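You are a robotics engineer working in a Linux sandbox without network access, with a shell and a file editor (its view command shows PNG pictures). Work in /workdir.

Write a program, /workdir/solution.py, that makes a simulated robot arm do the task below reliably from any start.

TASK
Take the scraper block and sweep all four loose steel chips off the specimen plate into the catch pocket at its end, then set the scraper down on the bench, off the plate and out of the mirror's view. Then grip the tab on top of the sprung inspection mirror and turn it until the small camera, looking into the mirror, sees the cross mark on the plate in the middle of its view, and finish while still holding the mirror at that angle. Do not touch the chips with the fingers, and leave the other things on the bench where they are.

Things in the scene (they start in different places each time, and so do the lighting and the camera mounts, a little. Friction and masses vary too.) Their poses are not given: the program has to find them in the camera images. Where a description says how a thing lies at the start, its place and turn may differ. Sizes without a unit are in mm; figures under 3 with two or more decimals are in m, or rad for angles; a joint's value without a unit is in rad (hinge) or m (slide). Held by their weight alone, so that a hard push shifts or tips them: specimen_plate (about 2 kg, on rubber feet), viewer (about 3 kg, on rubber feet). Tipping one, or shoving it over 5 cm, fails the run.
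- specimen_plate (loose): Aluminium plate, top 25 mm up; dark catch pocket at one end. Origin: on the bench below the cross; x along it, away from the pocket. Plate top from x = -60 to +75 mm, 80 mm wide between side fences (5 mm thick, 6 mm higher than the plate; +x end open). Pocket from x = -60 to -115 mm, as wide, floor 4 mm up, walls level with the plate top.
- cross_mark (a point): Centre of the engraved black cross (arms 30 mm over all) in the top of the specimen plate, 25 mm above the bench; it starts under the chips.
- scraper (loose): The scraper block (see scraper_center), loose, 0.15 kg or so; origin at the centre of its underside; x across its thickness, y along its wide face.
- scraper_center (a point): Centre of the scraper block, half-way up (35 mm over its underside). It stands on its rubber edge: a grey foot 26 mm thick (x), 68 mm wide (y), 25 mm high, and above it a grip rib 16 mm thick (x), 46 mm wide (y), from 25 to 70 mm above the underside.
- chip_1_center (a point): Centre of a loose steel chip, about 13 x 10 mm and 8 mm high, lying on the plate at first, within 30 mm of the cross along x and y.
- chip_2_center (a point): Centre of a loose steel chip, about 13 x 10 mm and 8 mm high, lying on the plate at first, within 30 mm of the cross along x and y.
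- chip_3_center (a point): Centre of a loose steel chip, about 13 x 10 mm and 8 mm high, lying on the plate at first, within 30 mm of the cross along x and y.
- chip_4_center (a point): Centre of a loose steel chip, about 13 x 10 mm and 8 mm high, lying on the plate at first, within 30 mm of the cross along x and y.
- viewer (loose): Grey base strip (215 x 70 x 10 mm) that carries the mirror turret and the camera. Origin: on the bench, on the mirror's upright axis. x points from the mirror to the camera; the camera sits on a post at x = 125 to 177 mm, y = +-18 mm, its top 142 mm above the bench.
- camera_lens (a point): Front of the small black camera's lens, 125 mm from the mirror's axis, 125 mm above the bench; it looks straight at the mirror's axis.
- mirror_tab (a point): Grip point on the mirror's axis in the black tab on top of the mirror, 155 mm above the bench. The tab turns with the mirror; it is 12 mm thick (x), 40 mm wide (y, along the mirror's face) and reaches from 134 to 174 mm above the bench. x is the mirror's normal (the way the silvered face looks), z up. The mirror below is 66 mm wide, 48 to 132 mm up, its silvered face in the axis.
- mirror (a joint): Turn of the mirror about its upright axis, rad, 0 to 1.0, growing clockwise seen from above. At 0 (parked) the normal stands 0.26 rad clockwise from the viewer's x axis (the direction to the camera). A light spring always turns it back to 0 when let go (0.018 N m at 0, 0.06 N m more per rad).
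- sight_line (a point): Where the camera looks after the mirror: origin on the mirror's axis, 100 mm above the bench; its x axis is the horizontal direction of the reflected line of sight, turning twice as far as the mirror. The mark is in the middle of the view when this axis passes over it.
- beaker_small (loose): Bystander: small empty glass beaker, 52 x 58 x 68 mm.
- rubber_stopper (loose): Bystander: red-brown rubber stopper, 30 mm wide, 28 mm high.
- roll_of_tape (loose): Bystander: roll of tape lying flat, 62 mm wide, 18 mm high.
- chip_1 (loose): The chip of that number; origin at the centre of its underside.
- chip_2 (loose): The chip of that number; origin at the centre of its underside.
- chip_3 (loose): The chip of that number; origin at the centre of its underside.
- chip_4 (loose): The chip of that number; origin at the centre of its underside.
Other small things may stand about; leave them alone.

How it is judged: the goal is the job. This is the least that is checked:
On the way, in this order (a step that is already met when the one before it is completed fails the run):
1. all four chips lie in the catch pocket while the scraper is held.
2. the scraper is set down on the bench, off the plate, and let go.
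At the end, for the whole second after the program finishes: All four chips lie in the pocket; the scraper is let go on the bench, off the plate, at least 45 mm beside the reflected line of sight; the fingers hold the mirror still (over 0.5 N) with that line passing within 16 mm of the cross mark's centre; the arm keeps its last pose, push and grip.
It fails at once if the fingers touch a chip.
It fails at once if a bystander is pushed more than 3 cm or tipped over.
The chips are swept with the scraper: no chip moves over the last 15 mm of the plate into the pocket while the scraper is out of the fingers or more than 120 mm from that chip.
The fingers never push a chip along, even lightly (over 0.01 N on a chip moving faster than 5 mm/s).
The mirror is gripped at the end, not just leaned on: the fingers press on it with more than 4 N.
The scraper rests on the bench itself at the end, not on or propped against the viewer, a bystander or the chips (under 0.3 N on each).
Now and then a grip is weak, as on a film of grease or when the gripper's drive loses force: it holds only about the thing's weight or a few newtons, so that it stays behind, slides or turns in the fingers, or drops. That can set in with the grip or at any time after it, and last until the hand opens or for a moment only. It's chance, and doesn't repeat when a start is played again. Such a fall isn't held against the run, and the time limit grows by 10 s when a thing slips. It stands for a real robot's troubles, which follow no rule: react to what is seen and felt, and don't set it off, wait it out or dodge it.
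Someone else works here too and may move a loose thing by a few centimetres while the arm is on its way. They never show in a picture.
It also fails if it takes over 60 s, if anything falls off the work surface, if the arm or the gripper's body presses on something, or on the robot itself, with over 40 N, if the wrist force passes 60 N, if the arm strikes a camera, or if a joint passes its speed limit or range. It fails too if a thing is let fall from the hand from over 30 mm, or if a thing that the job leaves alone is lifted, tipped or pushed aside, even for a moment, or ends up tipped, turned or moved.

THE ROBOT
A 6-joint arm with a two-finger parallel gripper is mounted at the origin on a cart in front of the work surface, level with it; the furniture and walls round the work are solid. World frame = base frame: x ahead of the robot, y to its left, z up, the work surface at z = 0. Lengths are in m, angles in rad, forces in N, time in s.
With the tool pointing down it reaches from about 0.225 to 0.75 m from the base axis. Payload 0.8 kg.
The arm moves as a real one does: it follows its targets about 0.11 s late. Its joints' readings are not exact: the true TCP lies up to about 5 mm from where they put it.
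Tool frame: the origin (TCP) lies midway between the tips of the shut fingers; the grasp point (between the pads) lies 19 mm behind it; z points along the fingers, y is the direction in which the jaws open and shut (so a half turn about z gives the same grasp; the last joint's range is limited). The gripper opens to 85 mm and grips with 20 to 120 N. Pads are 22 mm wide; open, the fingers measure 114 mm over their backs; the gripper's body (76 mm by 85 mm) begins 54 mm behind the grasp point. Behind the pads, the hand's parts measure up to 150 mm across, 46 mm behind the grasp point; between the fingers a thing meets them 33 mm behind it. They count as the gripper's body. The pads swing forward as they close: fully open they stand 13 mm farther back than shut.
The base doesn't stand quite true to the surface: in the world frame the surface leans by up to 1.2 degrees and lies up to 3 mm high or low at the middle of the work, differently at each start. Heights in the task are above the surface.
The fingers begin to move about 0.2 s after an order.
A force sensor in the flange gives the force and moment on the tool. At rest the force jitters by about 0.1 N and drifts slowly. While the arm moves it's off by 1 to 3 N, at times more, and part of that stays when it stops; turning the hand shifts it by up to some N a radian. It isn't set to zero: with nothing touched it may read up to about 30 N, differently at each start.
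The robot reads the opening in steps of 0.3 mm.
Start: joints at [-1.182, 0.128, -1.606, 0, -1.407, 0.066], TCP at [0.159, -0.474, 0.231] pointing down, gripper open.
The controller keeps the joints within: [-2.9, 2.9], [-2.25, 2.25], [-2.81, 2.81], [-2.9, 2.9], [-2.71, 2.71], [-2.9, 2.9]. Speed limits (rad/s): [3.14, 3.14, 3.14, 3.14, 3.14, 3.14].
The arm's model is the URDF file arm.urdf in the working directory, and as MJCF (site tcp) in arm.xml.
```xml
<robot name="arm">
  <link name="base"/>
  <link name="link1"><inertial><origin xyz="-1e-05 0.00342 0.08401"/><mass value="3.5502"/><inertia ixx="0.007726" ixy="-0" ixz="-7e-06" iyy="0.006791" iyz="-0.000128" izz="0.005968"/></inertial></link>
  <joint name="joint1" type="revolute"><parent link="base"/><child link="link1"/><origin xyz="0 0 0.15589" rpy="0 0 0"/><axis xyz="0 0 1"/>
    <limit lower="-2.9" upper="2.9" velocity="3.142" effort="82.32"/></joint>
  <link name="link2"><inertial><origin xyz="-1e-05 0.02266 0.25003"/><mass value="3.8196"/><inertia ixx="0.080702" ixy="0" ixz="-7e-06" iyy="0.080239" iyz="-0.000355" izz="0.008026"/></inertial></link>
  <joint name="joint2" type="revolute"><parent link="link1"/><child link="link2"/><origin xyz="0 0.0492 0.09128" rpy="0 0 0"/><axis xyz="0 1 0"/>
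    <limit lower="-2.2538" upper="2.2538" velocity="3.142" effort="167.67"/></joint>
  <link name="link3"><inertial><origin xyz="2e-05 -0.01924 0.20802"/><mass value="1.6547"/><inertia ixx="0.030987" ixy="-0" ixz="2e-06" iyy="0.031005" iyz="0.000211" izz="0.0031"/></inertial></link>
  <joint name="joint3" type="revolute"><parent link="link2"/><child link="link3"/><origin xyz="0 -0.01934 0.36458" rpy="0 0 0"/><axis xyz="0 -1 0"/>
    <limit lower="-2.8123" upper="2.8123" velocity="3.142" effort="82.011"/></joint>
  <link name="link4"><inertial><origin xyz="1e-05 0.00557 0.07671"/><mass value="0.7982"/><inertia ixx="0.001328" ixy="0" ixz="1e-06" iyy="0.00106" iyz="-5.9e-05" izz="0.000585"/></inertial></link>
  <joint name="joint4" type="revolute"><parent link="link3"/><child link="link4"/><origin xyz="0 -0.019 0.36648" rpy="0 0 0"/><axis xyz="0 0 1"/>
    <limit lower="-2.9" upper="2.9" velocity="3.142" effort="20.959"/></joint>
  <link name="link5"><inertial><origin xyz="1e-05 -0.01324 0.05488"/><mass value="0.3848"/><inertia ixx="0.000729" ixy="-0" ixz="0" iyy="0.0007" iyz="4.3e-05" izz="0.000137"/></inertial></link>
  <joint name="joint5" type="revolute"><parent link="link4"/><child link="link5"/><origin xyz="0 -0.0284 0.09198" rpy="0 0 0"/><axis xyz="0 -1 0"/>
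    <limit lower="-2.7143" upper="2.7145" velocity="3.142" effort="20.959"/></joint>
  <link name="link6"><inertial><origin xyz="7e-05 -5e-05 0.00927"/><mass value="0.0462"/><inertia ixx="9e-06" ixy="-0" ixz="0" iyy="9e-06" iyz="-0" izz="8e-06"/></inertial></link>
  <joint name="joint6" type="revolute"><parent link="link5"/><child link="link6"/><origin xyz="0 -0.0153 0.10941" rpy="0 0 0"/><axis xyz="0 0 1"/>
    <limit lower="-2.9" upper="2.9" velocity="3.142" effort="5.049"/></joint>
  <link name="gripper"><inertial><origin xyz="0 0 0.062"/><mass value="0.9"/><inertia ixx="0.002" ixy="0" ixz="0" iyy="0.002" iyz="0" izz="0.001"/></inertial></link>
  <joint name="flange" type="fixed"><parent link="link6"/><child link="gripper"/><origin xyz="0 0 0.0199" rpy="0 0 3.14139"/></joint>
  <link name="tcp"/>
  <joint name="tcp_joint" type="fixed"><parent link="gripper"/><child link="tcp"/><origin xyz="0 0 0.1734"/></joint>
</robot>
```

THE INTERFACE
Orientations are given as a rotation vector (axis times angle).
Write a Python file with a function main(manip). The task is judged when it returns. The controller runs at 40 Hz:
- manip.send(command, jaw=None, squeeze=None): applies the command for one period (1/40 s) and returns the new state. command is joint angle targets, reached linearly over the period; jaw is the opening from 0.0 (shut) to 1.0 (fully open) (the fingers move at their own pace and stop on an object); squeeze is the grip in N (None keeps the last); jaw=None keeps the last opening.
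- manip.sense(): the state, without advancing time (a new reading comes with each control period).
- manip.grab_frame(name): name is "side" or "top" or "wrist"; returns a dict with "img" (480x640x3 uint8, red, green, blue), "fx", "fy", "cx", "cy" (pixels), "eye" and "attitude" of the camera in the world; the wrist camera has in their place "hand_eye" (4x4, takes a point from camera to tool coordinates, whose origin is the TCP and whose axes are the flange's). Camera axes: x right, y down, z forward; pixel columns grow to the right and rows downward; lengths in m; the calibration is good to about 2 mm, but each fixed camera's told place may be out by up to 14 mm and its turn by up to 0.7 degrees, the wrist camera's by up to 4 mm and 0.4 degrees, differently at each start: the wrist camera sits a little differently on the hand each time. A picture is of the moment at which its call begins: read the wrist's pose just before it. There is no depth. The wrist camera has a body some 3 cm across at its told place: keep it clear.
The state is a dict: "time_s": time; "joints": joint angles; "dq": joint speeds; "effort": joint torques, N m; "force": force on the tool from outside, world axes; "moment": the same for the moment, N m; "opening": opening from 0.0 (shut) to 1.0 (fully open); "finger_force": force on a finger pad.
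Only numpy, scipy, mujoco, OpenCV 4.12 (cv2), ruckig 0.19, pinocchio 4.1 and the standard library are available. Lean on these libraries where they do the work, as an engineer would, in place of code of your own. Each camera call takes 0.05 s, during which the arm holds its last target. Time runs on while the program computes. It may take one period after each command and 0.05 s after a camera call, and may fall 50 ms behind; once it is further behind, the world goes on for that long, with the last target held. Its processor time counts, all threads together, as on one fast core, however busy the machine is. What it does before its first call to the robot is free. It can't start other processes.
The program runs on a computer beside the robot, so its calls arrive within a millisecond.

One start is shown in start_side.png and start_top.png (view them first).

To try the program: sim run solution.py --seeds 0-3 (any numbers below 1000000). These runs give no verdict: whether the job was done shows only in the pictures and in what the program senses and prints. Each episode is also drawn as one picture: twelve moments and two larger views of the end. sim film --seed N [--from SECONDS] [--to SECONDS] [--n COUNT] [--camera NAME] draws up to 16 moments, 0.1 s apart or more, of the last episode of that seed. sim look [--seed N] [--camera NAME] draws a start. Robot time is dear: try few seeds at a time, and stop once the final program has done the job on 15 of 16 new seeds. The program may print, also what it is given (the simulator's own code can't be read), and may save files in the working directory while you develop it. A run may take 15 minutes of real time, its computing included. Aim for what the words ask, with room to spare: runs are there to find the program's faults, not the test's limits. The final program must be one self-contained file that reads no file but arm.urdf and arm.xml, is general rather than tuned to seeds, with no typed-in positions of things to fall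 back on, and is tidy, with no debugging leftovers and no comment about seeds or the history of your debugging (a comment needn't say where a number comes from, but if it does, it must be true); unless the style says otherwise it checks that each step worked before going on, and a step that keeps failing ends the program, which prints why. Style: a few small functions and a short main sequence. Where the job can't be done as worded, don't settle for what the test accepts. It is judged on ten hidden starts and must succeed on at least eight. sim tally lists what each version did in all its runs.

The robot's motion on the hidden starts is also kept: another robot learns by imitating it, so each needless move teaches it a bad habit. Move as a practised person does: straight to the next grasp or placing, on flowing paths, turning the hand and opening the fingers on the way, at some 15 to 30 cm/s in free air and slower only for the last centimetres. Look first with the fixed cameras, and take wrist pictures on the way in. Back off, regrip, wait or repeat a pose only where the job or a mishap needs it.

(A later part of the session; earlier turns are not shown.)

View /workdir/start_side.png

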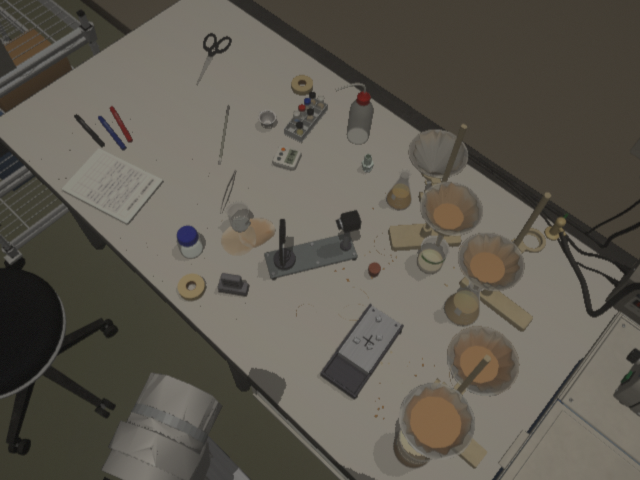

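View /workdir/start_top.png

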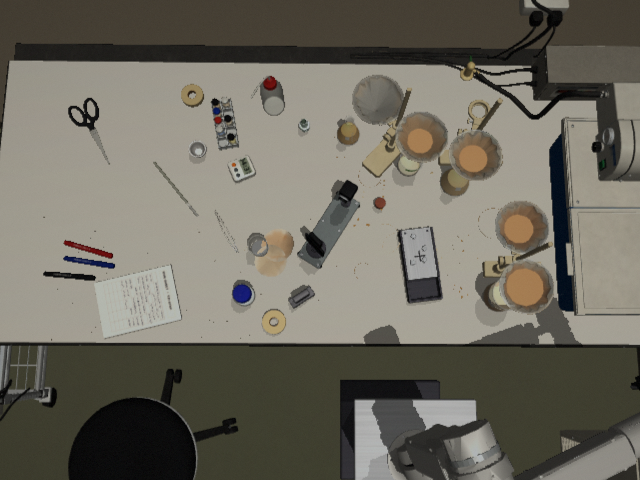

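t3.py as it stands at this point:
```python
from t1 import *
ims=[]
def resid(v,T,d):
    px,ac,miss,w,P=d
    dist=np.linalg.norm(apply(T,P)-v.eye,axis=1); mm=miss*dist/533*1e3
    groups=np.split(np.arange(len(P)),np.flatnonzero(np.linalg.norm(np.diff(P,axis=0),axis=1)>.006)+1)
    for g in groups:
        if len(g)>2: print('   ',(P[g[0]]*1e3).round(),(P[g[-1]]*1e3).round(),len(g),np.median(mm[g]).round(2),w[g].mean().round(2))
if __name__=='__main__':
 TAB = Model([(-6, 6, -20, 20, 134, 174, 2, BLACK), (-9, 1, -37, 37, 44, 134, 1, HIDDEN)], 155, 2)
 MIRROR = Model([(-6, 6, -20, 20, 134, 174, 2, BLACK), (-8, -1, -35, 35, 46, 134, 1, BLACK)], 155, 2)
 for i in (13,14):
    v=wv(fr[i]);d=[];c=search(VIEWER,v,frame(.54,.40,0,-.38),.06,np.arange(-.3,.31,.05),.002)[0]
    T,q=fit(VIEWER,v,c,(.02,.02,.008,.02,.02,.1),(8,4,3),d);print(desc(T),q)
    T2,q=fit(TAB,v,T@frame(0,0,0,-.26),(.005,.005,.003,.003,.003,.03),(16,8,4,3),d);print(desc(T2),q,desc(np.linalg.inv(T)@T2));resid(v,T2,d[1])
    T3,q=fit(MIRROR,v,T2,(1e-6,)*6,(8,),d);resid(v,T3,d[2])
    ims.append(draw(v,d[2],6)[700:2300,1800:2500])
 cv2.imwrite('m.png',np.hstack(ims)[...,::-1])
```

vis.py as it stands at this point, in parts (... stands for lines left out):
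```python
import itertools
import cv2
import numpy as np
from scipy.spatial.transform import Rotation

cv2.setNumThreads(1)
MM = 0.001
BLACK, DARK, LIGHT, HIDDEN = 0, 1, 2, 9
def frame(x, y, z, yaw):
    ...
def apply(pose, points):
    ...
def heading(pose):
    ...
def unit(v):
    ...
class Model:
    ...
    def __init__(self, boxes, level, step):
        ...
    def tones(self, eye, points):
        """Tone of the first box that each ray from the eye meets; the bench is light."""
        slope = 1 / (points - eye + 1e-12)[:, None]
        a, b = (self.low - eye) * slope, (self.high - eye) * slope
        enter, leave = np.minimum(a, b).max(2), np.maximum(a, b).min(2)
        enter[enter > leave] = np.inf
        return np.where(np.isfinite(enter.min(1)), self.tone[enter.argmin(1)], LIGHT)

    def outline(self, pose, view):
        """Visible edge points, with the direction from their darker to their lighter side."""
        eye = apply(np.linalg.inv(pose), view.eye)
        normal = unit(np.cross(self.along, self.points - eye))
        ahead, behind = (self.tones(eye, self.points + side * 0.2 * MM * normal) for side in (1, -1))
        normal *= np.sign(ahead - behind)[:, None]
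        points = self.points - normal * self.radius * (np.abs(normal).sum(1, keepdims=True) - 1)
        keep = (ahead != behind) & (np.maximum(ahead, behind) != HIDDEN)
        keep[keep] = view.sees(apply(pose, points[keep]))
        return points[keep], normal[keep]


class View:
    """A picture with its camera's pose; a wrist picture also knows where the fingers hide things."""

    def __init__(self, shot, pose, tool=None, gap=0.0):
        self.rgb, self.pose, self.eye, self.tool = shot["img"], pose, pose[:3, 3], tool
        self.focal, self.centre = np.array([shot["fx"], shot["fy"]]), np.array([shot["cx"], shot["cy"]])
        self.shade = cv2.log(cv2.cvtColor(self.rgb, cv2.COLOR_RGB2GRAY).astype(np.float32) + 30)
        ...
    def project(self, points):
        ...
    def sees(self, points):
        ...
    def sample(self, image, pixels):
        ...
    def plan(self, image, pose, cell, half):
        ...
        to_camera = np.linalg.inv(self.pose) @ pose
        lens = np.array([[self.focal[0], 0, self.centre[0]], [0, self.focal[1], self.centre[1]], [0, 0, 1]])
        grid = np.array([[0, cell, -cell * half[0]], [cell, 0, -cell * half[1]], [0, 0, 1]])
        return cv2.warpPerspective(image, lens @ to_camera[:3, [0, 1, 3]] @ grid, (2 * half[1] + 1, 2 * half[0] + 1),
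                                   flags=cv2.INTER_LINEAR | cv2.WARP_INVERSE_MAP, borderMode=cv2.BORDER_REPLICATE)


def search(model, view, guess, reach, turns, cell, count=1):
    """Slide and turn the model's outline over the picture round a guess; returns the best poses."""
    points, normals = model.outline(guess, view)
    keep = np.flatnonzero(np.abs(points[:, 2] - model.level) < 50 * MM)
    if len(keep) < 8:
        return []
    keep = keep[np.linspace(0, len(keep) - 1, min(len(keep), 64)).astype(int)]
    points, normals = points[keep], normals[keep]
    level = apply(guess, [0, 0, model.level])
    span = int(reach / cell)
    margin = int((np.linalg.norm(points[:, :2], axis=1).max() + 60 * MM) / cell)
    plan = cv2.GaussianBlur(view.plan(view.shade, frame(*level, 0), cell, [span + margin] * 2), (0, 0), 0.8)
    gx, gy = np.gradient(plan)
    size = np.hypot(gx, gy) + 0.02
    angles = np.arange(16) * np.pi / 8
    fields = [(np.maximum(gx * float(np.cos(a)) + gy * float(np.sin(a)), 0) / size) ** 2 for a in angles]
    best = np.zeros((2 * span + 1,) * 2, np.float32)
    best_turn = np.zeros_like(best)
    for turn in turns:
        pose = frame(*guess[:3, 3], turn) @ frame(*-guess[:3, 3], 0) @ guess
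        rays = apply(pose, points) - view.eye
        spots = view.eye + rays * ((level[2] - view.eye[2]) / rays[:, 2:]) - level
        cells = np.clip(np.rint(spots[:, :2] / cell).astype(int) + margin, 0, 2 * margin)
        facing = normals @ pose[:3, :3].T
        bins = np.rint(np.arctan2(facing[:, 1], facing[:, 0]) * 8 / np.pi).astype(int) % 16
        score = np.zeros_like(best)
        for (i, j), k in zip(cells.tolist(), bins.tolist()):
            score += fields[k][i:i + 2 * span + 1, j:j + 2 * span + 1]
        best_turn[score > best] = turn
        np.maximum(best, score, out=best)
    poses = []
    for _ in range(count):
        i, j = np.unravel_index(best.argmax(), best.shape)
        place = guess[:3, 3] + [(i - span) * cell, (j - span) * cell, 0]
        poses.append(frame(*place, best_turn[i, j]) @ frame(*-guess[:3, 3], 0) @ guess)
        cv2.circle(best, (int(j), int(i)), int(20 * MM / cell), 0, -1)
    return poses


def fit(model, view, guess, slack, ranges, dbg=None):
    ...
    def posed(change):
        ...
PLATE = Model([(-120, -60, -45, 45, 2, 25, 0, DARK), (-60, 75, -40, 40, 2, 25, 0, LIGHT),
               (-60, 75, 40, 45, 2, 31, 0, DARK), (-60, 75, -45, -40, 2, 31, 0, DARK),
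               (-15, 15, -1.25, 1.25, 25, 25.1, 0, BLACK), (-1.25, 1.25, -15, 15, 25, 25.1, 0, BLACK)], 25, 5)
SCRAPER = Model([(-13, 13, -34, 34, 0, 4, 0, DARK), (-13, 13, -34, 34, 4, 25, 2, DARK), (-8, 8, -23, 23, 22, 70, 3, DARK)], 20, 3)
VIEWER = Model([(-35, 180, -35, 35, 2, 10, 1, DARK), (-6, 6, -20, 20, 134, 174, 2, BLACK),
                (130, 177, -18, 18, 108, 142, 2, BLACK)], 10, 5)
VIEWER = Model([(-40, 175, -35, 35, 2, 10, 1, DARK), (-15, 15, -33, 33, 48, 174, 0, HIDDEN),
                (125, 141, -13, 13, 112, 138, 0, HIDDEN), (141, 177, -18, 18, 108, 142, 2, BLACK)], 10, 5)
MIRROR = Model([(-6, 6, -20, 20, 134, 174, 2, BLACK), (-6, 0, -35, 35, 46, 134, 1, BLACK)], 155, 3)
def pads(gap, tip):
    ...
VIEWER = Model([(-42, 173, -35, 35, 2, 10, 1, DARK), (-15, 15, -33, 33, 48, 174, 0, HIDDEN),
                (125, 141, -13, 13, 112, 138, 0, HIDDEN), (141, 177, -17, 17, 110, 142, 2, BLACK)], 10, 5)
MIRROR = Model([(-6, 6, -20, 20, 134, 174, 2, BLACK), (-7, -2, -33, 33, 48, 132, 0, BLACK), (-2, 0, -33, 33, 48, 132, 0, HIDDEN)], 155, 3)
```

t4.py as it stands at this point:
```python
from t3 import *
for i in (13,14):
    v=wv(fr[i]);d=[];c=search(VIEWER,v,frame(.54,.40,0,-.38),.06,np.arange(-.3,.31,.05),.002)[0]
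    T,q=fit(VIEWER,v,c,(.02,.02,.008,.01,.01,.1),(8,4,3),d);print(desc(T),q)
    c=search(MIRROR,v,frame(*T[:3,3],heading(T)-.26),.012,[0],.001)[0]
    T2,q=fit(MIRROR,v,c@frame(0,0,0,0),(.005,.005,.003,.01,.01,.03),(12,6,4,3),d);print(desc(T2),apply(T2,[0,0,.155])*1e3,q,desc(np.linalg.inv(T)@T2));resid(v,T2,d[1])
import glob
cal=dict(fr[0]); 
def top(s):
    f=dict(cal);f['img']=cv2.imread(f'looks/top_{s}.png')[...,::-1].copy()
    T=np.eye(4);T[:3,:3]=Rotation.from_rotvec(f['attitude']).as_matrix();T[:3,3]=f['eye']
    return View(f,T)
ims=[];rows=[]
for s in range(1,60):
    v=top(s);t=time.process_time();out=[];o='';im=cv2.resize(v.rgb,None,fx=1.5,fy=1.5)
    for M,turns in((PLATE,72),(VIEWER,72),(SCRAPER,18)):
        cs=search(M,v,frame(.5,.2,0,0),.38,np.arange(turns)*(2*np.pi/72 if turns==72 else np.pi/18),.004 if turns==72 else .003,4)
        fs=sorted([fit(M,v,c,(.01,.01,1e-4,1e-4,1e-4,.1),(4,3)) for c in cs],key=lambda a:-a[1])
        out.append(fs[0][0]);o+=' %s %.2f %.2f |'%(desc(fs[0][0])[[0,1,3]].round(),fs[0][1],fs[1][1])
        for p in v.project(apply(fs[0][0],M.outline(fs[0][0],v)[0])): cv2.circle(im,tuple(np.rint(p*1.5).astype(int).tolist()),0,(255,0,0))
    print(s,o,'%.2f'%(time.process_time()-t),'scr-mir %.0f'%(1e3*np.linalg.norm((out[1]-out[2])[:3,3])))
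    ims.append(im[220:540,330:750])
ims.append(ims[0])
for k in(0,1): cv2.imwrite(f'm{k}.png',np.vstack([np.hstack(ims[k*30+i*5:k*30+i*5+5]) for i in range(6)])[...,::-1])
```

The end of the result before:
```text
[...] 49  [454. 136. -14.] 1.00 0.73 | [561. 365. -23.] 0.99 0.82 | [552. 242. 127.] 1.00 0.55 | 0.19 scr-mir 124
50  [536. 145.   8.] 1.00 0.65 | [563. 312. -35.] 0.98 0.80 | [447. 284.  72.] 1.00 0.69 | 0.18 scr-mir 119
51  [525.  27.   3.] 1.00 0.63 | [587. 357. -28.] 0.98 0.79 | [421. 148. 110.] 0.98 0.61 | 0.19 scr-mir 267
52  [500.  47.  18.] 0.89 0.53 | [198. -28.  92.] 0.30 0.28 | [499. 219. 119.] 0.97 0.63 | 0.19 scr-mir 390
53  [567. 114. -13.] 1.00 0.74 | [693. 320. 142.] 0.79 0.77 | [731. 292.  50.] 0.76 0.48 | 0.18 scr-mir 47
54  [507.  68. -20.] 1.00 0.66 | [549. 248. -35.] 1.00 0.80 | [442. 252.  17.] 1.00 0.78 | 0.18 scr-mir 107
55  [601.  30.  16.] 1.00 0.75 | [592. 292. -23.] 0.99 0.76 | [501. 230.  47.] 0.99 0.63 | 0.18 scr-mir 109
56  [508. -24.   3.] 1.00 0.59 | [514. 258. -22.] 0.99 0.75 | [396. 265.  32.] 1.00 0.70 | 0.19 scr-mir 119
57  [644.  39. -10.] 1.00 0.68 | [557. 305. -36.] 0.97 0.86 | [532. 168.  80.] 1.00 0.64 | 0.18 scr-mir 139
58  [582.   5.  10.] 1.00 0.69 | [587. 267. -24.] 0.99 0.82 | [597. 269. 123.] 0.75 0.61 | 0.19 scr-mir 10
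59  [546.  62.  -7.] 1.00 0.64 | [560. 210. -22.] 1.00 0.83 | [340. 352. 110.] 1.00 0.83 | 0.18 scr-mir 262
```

```bash
cd /workdir; python3 - <<'E'
s=open('vis.py').read()
a=s.index('def search'); b=s.index('def fit')
s=s[:a]+'''def search(model, view, guess, reach, turns, cell, count=1):
    """Slide and turn the model's outline over the picture round a guess; returns the best poses."""
    pivot = apply(guess, model.middle)
    span, margin = int(reach / cell), int((model.size + 40 * MM) / cell)
    plan = cv2.GaussianBlur(view.plan(view.shade, frame(*pivot, 0), cell, [span + margin] * 2), (0, 0), 0.8)
    gx, gy = np.gradient(plan)
    size = np.hypot(gx, gy) + 0.02
    fields = [(np.maximum(gx * math.cos(k * np.pi / 8) + gy * math.sin(k * np.pi / 8), 0) / size) ** 2 for k in range(16)]
    poses = [frame(*pivot, turn) @ frame(*-pivot, 0) @ guess for turn in turns]
    best = np.zeros((2 * span + 1,) * 2, np.float32)
    best_pose = np.zeros(best.shape, int)
    for index, pose in enumerate(poses):
        points, normals = model.outline(pose, view, sparse=True)
        rays = apply(pose, points) - view.eye
        spots = view.eye + rays * ((pivot[2] - view.eye[2]) / rays[:, 2:]) - pivot
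        cells = np.clip(np.rint(spots[:, :2] / cell).astype(int) + margin, 0, 2 * margin)
        facing = normals @ pose[:3, :3].T
        bins = np.rint(np.arctan2(facing[:, 1], facing[:, 0]) * 8 / np.pi).astype(int) % 16
        score = np.zeros_like(best)
        for (i, j), k in zip(cells.tolist(), bins.tolist()):
            score += fields[k][i:i + 2 * span + 1, j:j + 2 * span + 1]
        score /= len(points) + 5
        best_pose[score > best] = index
        np.maximum(best, score, out=best)
    found = []
    for _ in range(count):
        i, j = np.unravel_index(best.argmax(), best.shape)
        found.append(frame((i - span) * cell, (j - span) * cell, 0, 0) @ poses[best_pose[i, j]])
        cv2.circle(best, (int(j), int(i)), int(15 * MM / cell), 0, -1)
    return found


'''+s[b:]
s=s.replace("import itertools","import itertools, math")
s=s.replace("""[3, 6])
""","""[3, 6])
        self.middle = np.r_[(self.low.min(0) + self.high.max(0))[:2] / 2, self.level]
        self.size = np.linalg.norm((self.high.max(0) - self.middle)[:2])
        self.sparse = np.flatnonzero(np.abs(self.points[:, 2] - self.level) < 55 * MM)[::2]
""")
a=s.index('    def outline'); b=s.index('class View')
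s=s[:a]+'''    def outline(self, pose, view, sparse=False):
        """Visible edge points, with the direction from their darker to their lighter side."""
        some = self.sparse if sparse else slice(None)
        points, eye = self.points[some], apply(np.linalg.inv(pose), view.eye)
        normal = unit(np.cross(self.along[some], points - eye))
        ahead, behind = (self.tones(eye, points + side * 0.2 * MM * normal) for side in (1, -1))
        normal *= np.sign(ahead - behind)[:, None]
        points = points - normal * self.radius[some] * (np.abs(normal).sum(1, keepdims=True) - 1)
        keep = (ahead != behind) & (np.maximum(ahead, behind) != HIDDEN)
        keep[keep] = view.sees(apply(pose, points[keep]))
        return points[keep], normal[keep]


'''+s[b:]
open('vis.py','w').write(s)
s=open('t4.py').read()
s=s.replace("range(1,60)","range(2,60)").replace("ims.append(ims[0])","ims+=ims[:2]").replace("""        fs=sorted""","""        if M is VIEWER: cs+=[c@frame(.131,0,0,np.pi) for c in cs[:2]]
        fs=sorted""").replace("fs[1][1])","max([0]+[b for a,b in fs if np.linalg.norm(a[:3,3]-fs[0][0][:3,3])>.02]))")
open('t4.py','w').write(s)
E
python3 t4.py | tail -58
```

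```text
2  [497.  -0. -15.] 0.99 0.56 | [531. 225. -24.] 0.96 0.83 | [427. 338. 144.] 0.98 0.93 | 0.38 scr-mir 154
3  [496. -21.   4.] 1.00 0.59 | [592. 326. -24.] 0.96 0.78 | [451. 210.  48.] 1.00 0.89 | 0.32 scr-mir 184
4  [542. 104. -16.] 1.00 0.00 | [571. 285. -20.] 0.95 0.77 | [401. 292. 150.] 1.00 0.85 | 0.30 scr-mir 170
5  [547.  58.  -8.] 0.99 0.37 | [563. 394. -22.] 0.99 0.88 | [479. 219.  58.] 1.00 0.94 | 0.37 scr-mir 194
6  [604.  -6.  -7.] 1.00 0.33 | [563. 263. -24.] 0.99 0.81 | [432. 234. 133.] 1.00 0.78 | 0.36 scr-mir 134
7  [641.  52. -11.] 1.00 0.51 | [575. 399. -22.] 0.98 0.81 | [551. 263.  15.] 0.97 0.79 | 0.32 scr-mir 138
8  [509.  26.  13.] 1.00 0.34 | [535. 331. -31.] 1.00 0.87 | [448. 236.  67.] 1.00 0.89 | 0.29 scr-mir 129
9  [504. -90.  10.] 1.00 0.28 | [576. 375. -30.] 0.97 0.78 | [451. 204.  74.] 1.00 0.86 | 0.29 scr-mir 213
10  [549.  29. -13.] 1.00 0.32 | [571. 411. -27.] 0.97 0.82 | [462. 209.  97.] 0.98 0.85 | 0.29 scr-mir 230
11  [534. -25. -20.] 1.00 0.00 | [552. 216. -24.] 0.83 0.74 | [319. 301.   3.] 1.00 0.88 | 0.28 scr-mir 248
12  [569. 103. -15.] 1.00 0.34 | [555. 283. -25.] 0.98 0.80 | [454. 315. 162.] 1.00 0.75 | 0.29 scr-mir 106
13  [594. 108.  -9.] 1.00 0.37 | [632. 311. -27.] 0.98 0.77 | [424. 253. 111.] 1.00 0.65 | 0.30 scr-mir 216
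14  [552. 138.  19.] 1.00 0.42 | [587. 412. -34.] 0.99 0.81 | [539. 283. 127.] 0.99 0.72 | 0.28 scr-mir 138
15  [482.  36.  16.] 1.00 0.28 | [510. 351. -21.] 0.98 0.87 | [344. 385. 128.] 0.97 0.88 | 0.29 scr-mir 169
16  [504. -69. -18.] 1.00 0.00 | [562. 265. -28.] 0.98 0.76 | [356. 255. 119.] 1.00 0.83 | 0.28 scr-mir 206
17  [463.  70. -20.] 1.00 0.00 | [550. 400. -21.] 0.97 0.88 | [394. 309.  20.] 1.00 0.83 | 0.28 scr-mir 181
18  [548.  69.  -7.] 1.00 0.27 | [544. 289. -31.] 1.00 0.84 | [427. 261.  29.] 1.00 0.75 | 0.28 scr-mir 121
19  [485. -63.  -5.] 1.00 0.44 | [554. 268. -35.] 0.98 0.88 | [445. 291.  -1.] 0.97 0.74 | 0.30 scr-mir 111
20  [580.  58. -17.] 0.99 0.67 | [521. 343. -20.] 0.97 0.89 | [409. 258.  46.] 1.00 0.63 | 0.28 scr-mir 140
21  [577. -34. -17.] 1.00 0.00 | [535. 166. -28.] 0.97 0.87 | [527. 350.  60.] 0.99 0.93 | 0.28 scr-mir 184
22  [481. -80.   2.] 0.98 0.43 | [593. 355. -34.] 0.80 0.64 | [541. 201. 163.] 0.99 0.79 | 0.28 scr-mir 162
23  [515. -52. -19.] 1.00 0.00 | [576. 370. -30.] 0.92 0.71 | [337. 288. 165.] 0.93 0.74 | 0.28 scr-mir 252
24  [620.  13.   5.] 1.00 0.62 | [568. 326. -30.] 0.98 0.81 | [351. 263.  81.] 0.99 0.75 | 0.28 scr-mir 226
25  [599. 122. -17.] 1.00 0.37 | [566. 357. -37.] 0.99 0.83 | [407. 405. 140.] 1.00 0.83 | 0.29 scr-mir 166
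26  [487. -44.  -0.] 1.00 0.36 | [521. 367. -38.] 0.93 0.81 | [496. 172. 112.] 1.00 0.83 | 0.29 scr-mir 197
27  [600. -68.  -6.] 0.99 0.32 | [610. 294. -40.] 0.88 0.71 | [463. 162.  53.] 1.00 0.72 | 0.29 scr-mir 197
28  [591.  44.   8.] 1.00 0.38 | [578. 301. -35.] 0.96 0.78 | [407. 378. 158.] 0.98 0.89 | 0.29 scr-mir 187
29  [632. 124.  -9.] 0.97 0.65 | [554. 347. -24.] 0.96 0.87 | [446. 400. 105.] 1.00 0.74 | 0.27 scr-mir 120
30  [636. 168. -18.] 1.00 0.43 | [500. 392. -33.] 0.98 0.83 | [445. 259.   2.] 1.00 0.93 | 0.27 scr-mir 144
31  [501.  52. -10.] 1.00 0.37 | [572. 342. -28.] 0.96 0.84 | [437. 221.  61.] 1.00 0.85 | 0.28 scr-mir 182
32  [597. 101.   2.] 1.00 0.38 | [570. 275. -23.] 0.99 0.80 | [413. 241.  83.] 1.00 0.92 | 0.28 scr-mir 161
33  [486. -47.  -2.] 1.00 0.66 | [619. 382. -38.] 0.98 0.79 | [484. 149. 141.] 1.00 0.81 | 0.28 scr-mir 270
34  [539. -18.  -7.] 1.00 0.37 | [553. 278. -39.] 0.98 0.86 | [520. 371. 108.] 1.00 0.77 | 0.29 scr-mir 98
35  [537.  54. -10.] 1.00 0.32 | [528. 352. -34.] 0.98 0.92 | [580.  97.  80.] 0.92 0.89 | 0.29 scr-mir 260
36  [594.  24.   7.] 1.00 0.37 | [611. 321. -21.] 0.98 0.81 | [377. 278. 118.] 0.97 0.81 | 0.28 scr-mir 237
37  [591.  -8.  17.] 1.00 0.43 | [567. 211. -21.] 0.97 0.85 | [582. 207. 142.] 0.86 0.75 | 0.30 scr-mir 15
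38  [513. -82.  -4.] 1.00 0.28 | [525. 178. -31.] 0.99 0.86 | [541. 289. 141.] 1.00 0.89 | 0.29 scr-mir 113
39  [494. 108.   7.] 1.00 0.36 | [558. 374. -41.] 0.96 0.76 | [423. 267. 157.] 1.00 0.78 | 0.29 scr-mir 172
40  [445.  51.   5.] 1.00 0.00 | [541. 204. -26.] 0.97 0.81 | [386. 271.  92.] 0.97 0.90 | 0.30 scr-mir 169
41  [602. -37.  -7.] 1.00 0.29 | [583. 375. -29.] 0.95 0.84 | [544. 209. 106.] 1.00 0.77 | 0.30 scr-mir 170
42  [479. -70. -19.] 1.00 0.00 | [607. 264. -35.] 0.94 0.77 | [437. 203. 152.] 0.92 0.90 | 0.32 scr-mir 181
43  [543. 143.  13.] 1.00 0.34 | [561. 407. -23.] 0.99 0.83 | [485. 312.   4.] 1.00 0.61 | 0.28 scr-mir 122
44  [470.  66.   6.] 0.98 0.00 | [609. 316. -40.] 0.98 0.84 | [468. 295. 120.] 0.99 0.81 | 0.28 scr-mir 142
45  [509. -50.  14.] 1.00 0.37 | [570. 166. -24.] 0.96 0.86 | [431. 301. 132.] 1.00 0.81 | 0.30 scr-mir 194
46  [626.  77.  19.] 0.99 0.27 | [583. 339. -33.] 0.97 0.81 | [403. 321. 166.] 1.00 0.55 | 0.28 scr-mir 180
47  [569. 104.  13.] 1.00 0.68 | [600. 284. -36.] 0.99 0.80 | [429. 226.  30.] 1.00 0.86 | 0.28 scr-mir 181
48  [ 562. -101.    5.] 1.00 0.61 | [613. 270. -26.] 1.00 0.80 | [428. 193. 124.] 0.96 0.81 | 0.29 scr-mir 200
49  [454. 136. -14.] 1.00 0.68 | [561. 365. -23.] 0.99 0.84 | [552. 242. 127.] 0.99 0.79 | 0.29 scr-mir 124
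50  [536. 145.   8.] 1.00 0.58 | [563. 312. -35.] 0.98 0.81 | [447. 284.  72.] 1.00 0.68 | 0.31 scr-mir 119
51  [524.  27.   3.] 1.00 0.40 | [587. 357. -28.] 0.97 0.79 | [421. 148. 110.] 0.98 0.87 | 0.36 scr-mir 267
52  [500.  47.  18.] 0.89 0.41 | [513. 338. -34.] 0.95 0.82 | [499. 219. 120.] 0.94 0.78 | 0.31 scr-mir 120
53  [567. 114. -13.] 1.00 0.41 | [591. 400. -39.] 0.96 0.79 | [448. 238. 102.] 0.99 0.70 | 0.32 scr-mir 216
54  [507.  68. -20.] 1.00 0.64 | [549. 248. -35.] 0.99 0.80 | [442. 252.  17.] 1.00 0.89 | 0.37 scr-mir 107
55  [601.  30.  16.] 1.00 0.25 | [592. 292. -23.] 0.99 0.75 | [502. 230.  46.] 1.00 0.87 | 0.37 scr-mir 109
56  [508. -24.   3.] 1.00 0.36 | [514. 258. -22.] 0.99 0.82 | [396. 265.  32.] 1.00 0.85 | 0.35 scr-mir 119
57  [644.  39. -10.] 1.00 0.37 | [557. 305. -36.] 0.97 0.86 | [532. 168.  80.] 1.00 0.90 | 0.30 scr-mir 139
58  [582.   5.  10.] 1.00 0.34 | [587. 267. -24.] 0.99 0.82 | [415. 265. 136.] 0.99 0.87 | 0.32 scr-mir 172
59  [546.  62.  -7.] 1.00 0.29 | [560. 210. -22.] 0.99 0.84 | [340. 352. 110.] 1.00 0.92 | 0.32 scr-mir 262
```

```bash
cd /workdir; cat > t5.py <<'E'
from t3 import *
cal=dict(fr[0]); 
def top(s):
    f=dict(cal);f['img']=cv2.imread(f'looks/top_{s}.png')[...,::-1].copy()
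    T=np.eye(4);T[:3,:3]=Rotation.from_rotvec(f['attitude']).as_matrix();T[:3,3]=f['eye']
    return View(f,T)
def inside(M,T,p,m):
    l=apply(np.linalg.inv(T),p)[:2]; return ((l>M.low.min(0)[:2]-m)&(l<M.high.max(0)[:2]+m)).all()
ims=[];pl=[];res={}
FL=(.01,.01,1e-4,1e-4,1e-4,.1)
for s in range(2,60):
    v=top(s);out=[];o='';im=cv2.resize(v.rgb,None,fx=1.5,fy=1.5)
    for M,turns in((PLATE,72),(VIEWER,72),(SCRAPER,18)):
        cs=search(M,v,frame(.5,.2,0,0),.38,np.arange(turns)*(2*np.pi/72 if turns==72 else np.pi/18),.004 if turns==72 else .003,3 if turns==72 else 16)
        if M is VIEWER: cs+=[c@frame(.131,0,0,np.pi) for c in cs]
        if M is SCRAPER: cs=[c for c in cs if not inside(PLATE,out[0],c[:3,3],.015) and not inside(VIEWER,out[1],c[:3,3],.015) and np.linalg.norm(c[:2,3])<.75]
        fs=[fit(M,v,c,FL,(4,3)) for c in cs]
        if M is VIEWER: fs=[(T,q*.7+.3*fit(MIRROR,v,T@frame(0,0,0,-.26),(1e-3,)*6,(3,))[1]) for T,q in fs]
        fs=sorted(fs,key=lambda a:-a[1])
        sec=max([(0,None)]+[(b,desc(a)[:2].round().tolist()) for a,b in fs if np.linalg.norm(a[:3,3]-fs[0][0][:3,3])>.02])
        out.append(fs[0][0]);o+=' %s %.2f %.2f %s|'%(desc(fs[0][0])[[0,1,3]].round(),fs[0][1],sec[0],sec[1] if M is SCRAPER else '')
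        for p in v.project(apply(fs[0][0],M.outline(fs[0][0],v)[0])): cv2.circle(im,tuple(np.rint(p*1.5).astype(int).tolist()),0,(255,0,0))
    print(s,o,'scr-mir %.0f'%(1e3*np.linalg.norm((out[1]-out[2])[:3,3])));res[s]=out
    if s in(34,12,54,55,19,38,37,35,42,52,22,11): ims.append(im[220:540,330:750])
    p=v.plan(v.rgb,out[0]@frame(0,0,.029,0),.0006,(135,80)).copy()
    for k in(50,83): p[135+k,::4]=p[135-k,::4]=(255,0,0)
    p[::4,30]=p[::4,130]=(255,0,0)
    pl.append(p)
pickle.dump(res,open('data/layouts.pkl','wb'))
pl+=pl[:2]
cv2.imwrite('m0.png',np.vstack([np.hstack(ims[i*4:i*4+4]) for i in range(3)])[...,::-1])
cv2.imwrite('m1.png',np.vstack([np.hstack(pl[i*12:i*12+12]) for i in range(5)])[...,::-1])
E
python3 t5.py
```

View /workdir/m0.png

View /workdir/m1.png

```text
2  [497.  -0. -15.] 0.99 0.26 | [531. 225. -24.] 0.97 0.71 | [427. 338. 144.] 0.98 0.59 [710.0, 142.0]| scr-mir 154
3  [496. -21.   4.] 1.00 0.41 | [592. 326. -24.] 0.97 0.63 | [451. 210.  48.] 1.00 0.80 [202.0, 161.0]| scr-mir 184
4  [542. 104. -16.] 1.00 0.00 | [571. 285. -20.] 0.96 0.76 | [401. 292. 150.] 1.00 0.00 None| scr-mir 170
5  [547.  58.  -8.] 0.99 0.37 | [563. 394. -22.] 0.98 0.69 | [479. 219.  58.] 1.00 0.64 [160.0, 192.0]| scr-mir 194
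6  [604.  -6.  -7.] 1.00 0.33 | [563. 263. -24.] 0.98 0.78 | [432. 234. 133.] 1.00 0.78 [153.0, 206.0]| scr-mir 134
7  [641.  52. -11.] 1.00 0.51 | [575. 399. -22.] 0.97 0.68 | [551. 263.  15.] 0.97 0.54 [447.0, -161.0]| scr-mir 138
8  [509.  26.  13.] 1.00 0.34 | [535. 331. -31.] 0.98 0.75 | [448. 236.  67.] 1.00 0.45 [432.0, 468.0]| scr-mir 129
9  [504. -90.  10.] 1.00 0.00 | [576. 375. -30.] 0.97 0.65 | [451. 204.  74.] 1.00 0.58 [139.0, 184.0]| scr-mir 213
10  [549.  29. -13.] 1.00 0.32 | [571. 411. -27.] 0.97 0.62 | [462. 209.  97.] 0.98 0.54 [131.0, 203.0]| scr-mir 230
11  [534. -25. -20.] 1.00 0.00 | [552. 216. -24.] 0.88 0.69 | [319. 301.   3.] 1.00 0.64 [120.0, 196.0]| scr-mir 248
12  [569. 103. -15.] 1.00 0.34 | [555. 283. -25.] 0.98 0.67 | [454. 315. 162.] 1.00 0.77 [187.0, 215.0]| scr-mir 106
13  [594. 108.  -9.] 1.00 0.37 | [632. 311. -27.] 0.98 0.65 | [424. 253. 111.] 1.00 0.77 [209.0, 177.0]| scr-mir 216
14  [552. 138.  19.] 1.00 0.00 | [587. 412. -34.] 0.98 0.61 | [539. 283. 127.] 0.99 0.69 [166.0, 201.0]| scr-mir 138
15  [482.  36.  16.] 1.00 0.28 | [510. 351. -21.] 0.96 0.65 | [344. 385. 128.] 0.97 0.70 [166.0, 182.0]| scr-mir 169
16  [504. -69. -18.] 1.00 0.00 | [562. 265. -28.] 0.98 0.66 | [356. 255. 119.] 1.00 0.73 [168.0, 183.0]| scr-mir 206
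17  [463.  70. -20.] 1.00 0.00 | [550. 400. -21.] 0.98 0.64 | [394. 309.  20.] 1.00 0.00 None| scr-mir 181
18  [548.  69.  -7.] 1.00 0.27 | [544. 289. -31.] 1.00 0.72 | [427. 261.  29.] 1.00 0.59 [136.0, 186.0]| scr-mir 121
19  [485. -63.  -5.] 1.00 0.44 | [554. 268. -35.] 0.95 0.66 | [445. 291.  -1.] 0.97 0.00 None| scr-mir 111
20  [580.  58. -17.] 0.99 0.67 | [521. 343. -20.] 0.97 0.71 | [409. 258.  46.] 1.00 0.75 [184.0, 190.0]| scr-mir 140
21  [577. -34. -17.] 1.00 0.00 | [535. 166. -28.] 0.97 0.85 | [527. 350.  60.] 0.99 0.50 [124.0, 177.0]| scr-mir 184
22  [481. -80.   2.] 0.98 0.00 | [593. 355. -34.] 0.85 0.58 | [541. 201. 163.] 0.99 0.81 [197.0, 205.0]| scr-mir 162
23  [515. -52. -19.] 1.00 0.00 | [576. 370. -30.] 0.92 0.59 | [337. 288. 165.] 0.93 0.74 [124.0, 219.0]| scr-mir 252
24  [620.  13.   5.] 1.00 0.00 | [568. 326. -30.] 0.98 0.69 | [351. 263.  81.] 0.99 0.53 [429.0, 461.0]| scr-mir 226
25  [599. 122. -17.] 1.00 0.37 | [566. 357. -37.] 0.99 0.62 | [407. 405. 140.] 1.00 0.65 [197.0, 228.0]| scr-mir 166
26  [487. -44.  -0.] 1.00 0.36 | [521. 367. -38.] 0.94 0.63 | [496. 172. 112.] 1.00 0.49 [745.0, -101.0]| scr-mir 197
27  [600. -68.  -6.] 0.99 0.32 | [610. 294. -40.] 0.89 0.68 | [463. 162.  53.] 1.00 0.80 [650.0, 141.0]| scr-mir 197
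28  [591.  44.   8.] 1.00 0.00 | [578. 301. -35.] 0.96 0.68 | [407. 378. 158.] 0.98 0.64 [138.0, 196.0]| scr-mir 187
29  [632. 124.  -9.] 0.97 0.44 | [554. 347. -24.] 0.97 0.74 | [446. 400. 105.] 1.00 0.61 [150.0, 220.0]| scr-mir 120
30  [636. 168. -18.] 1.00 0.00 | [500. 392. -33.] 0.97 0.70 | [445. 259.   2.] 1.00 0.93 [205.0, 184.0]| scr-mir 144
31  [501.  52. -10.] 1.00 0.37 | [572. 342. -28.] 0.97 0.70 | [437. 221.  61.] 1.00 0.00 None| scr-mir 182
32  [597. 101.   2.] 1.00 0.38 | [570. 275. -23.] 0.98 0.66 | [413. 241.  83.] 1.00 0.53 [148.0, 195.0]| scr-mir 161
33  [486. -47.  -2.] 1.00 0.66 | [619. 382. -38.] 0.98 0.60 | [484. 149. 141.] 1.00 0.64 [735.0, -65.0]| scr-mir 270
34  [539. -18.  -7.] 1.00 0.37 | [553. 278. -39.] 0.97 0.67 | [520. 371. 108.] 1.00 0.46 [117.0, 200.0]| scr-mir 98
35  [537.  54. -10.] 1.00 0.32 | [528. 352. -34.] 0.98 0.73 | [458. 187.  13.] 1.00 0.71 [134.0, 175.0]| scr-mir 179
36  [594.  24.   7.] 1.00 0.00 | [611. 321. -21.] 0.98 0.64 | [377. 278. 118.] 0.97 0.70 [157.0, 185.0]| scr-mir 237
37  [591.  -8.  17.] 1.00 0.43 | [567. 211. -21.] 0.97 0.77 | [547. 116.  91.] 0.75 0.46 [449.0, 470.0]| scr-mir 97
38  [513. -82.  -4.] 1.00 0.28 | [525. 178. -31.] 0.99 0.79 | [541. 289. 141.] 1.00 0.59 [127.0, 176.0]| scr-mir 113
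39  [494. 108.   7.] 1.00 0.00 | [558. 374. -41.] 0.96 0.58 | [423. 267. 157.] 1.00 0.40 [435.0, 459.0]| scr-mir 172
40  [445.  51.   5.] 1.00 0.00 | [541. 204. -26.] 0.96 0.67 | [386. 271.  92.] 0.97 0.00 None| scr-mir 169
41  [602. -37.  -7.] 1.00 0.29 | [583. 375. -29.] 0.97 0.63 | [544. 209. 106.] 1.00 0.00 None| scr-mir 170
42  [479. -70. -19.] 1.00 0.00 | [607. 264. -35.] 0.94 0.68 | [437. 203. 152.] 0.92 0.65 [121.0, 186.0]| scr-mir 181
43  [543. 143.  13.] 1.00 0.34 | [561. 407. -23.] 0.97 0.66 | [485. 312.   4.] 1.00 0.35 [411.0, 467.0]| scr-mir 122
44  [470.  66.   6.] 0.98 0.00 | [609. 316. -40.] 0.95 0.65 | [468. 295. 120.] 0.99 0.66 [161.0, 187.0]| scr-mir 142
45  [509. -50.  14.] 1.00 0.00 | [570. 166. -24.] 0.97 0.84 | [431. 301. 132.] 1.00 0.72 [115.0, 176.0]| scr-mir 194
46  [626.  77.  19.] 0.99 0.00 | [583. 339. -33.] 0.97 0.66 | [403. 321. 166.] 1.00 0.68 [140.0, 179.0]| scr-mir 180
47  [569. 104.  13.] 1.00 0.68 | [600. 284. -36.] 0.99 0.69 | [429. 226.  30.] 1.00 0.75 [171.0, 195.0]| scr-mir 181
48  [ 562. -101.    5.] 1.00 0.59 | [613. 270. -26.] 1.00 0.69 | [428. 193. 124.] 0.96 0.75 [117.0, 180.0]| scr-mir 200
49  [454. 136. -14.] 1.00 0.28 | [561. 365. -24.] 0.98 0.70 | [552. 242. 127.] 0.99 0.79 [124.0, 165.0]| scr-mir 124
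50  [536. 145.   8.] 1.00 0.31 | [563. 312. -35.] 0.99 0.66 | [447. 284.  72.] 1.00 0.81 [176.0, 187.0]| scr-mir 119
51  [524.  27.   3.] 1.00 0.40 | [587. 357. -28.] 0.97 0.65 | [421. 148. 110.] 0.98 0.69 [128.0, 200.0]| scr-mir 267
52  [500.  47.  18.] 0.89 0.41 | [513. 338. -34.] 0.96 0.66 | [499. 219. 120.] 0.94 0.58 [444.0, 459.0]| scr-mir 120
53  [567. 114. -13.] 1.00 0.41 | [591. 400. -39.] 0.96 0.61 | [448. 238. 102.] 0.99 0.46 [461.0, 490.0]| scr-mir 216
54  [507.  68. -20.] 1.00 0.00 | [549. 248. -35.] 0.99 0.65 | [442. 252.  17.] 1.00 0.66 [146.0, 199.0]| scr-mir 107
55  [601.  30.  16.] 1.00 0.00 | [592. 292. -23.] 0.98 0.64 | [502. 230.  46.] 1.00 0.87 [139.0, 177.0]| scr-mir 109
56  [508. -24.   3.] 1.00 0.36 | [514. 258. -22.] 0.97 0.68 | [396. 265.  32.] 1.00 0.84 [129.0, 196.0]| scr-mir 119
57  [644.  39. -10.] 1.00 0.37 | [557. 305. -36.] 0.94 0.73 | [532. 168.  80.] 1.00 0.00 None| scr-mir 139
58  [582.   5.  10.] 1.00 0.34 | [587. 267. -24.] 0.99 0.68 | [415. 265. 136.] 0.99 0.00 None| scr-mir 172
59  [546.  62.  -7.] 1.00 0.29 | [560. 210. -22.] 0.99 0.80 | [340. 352. 110.] 1.00 0.41 [425.0, 450.0]| scr-mir 262
```

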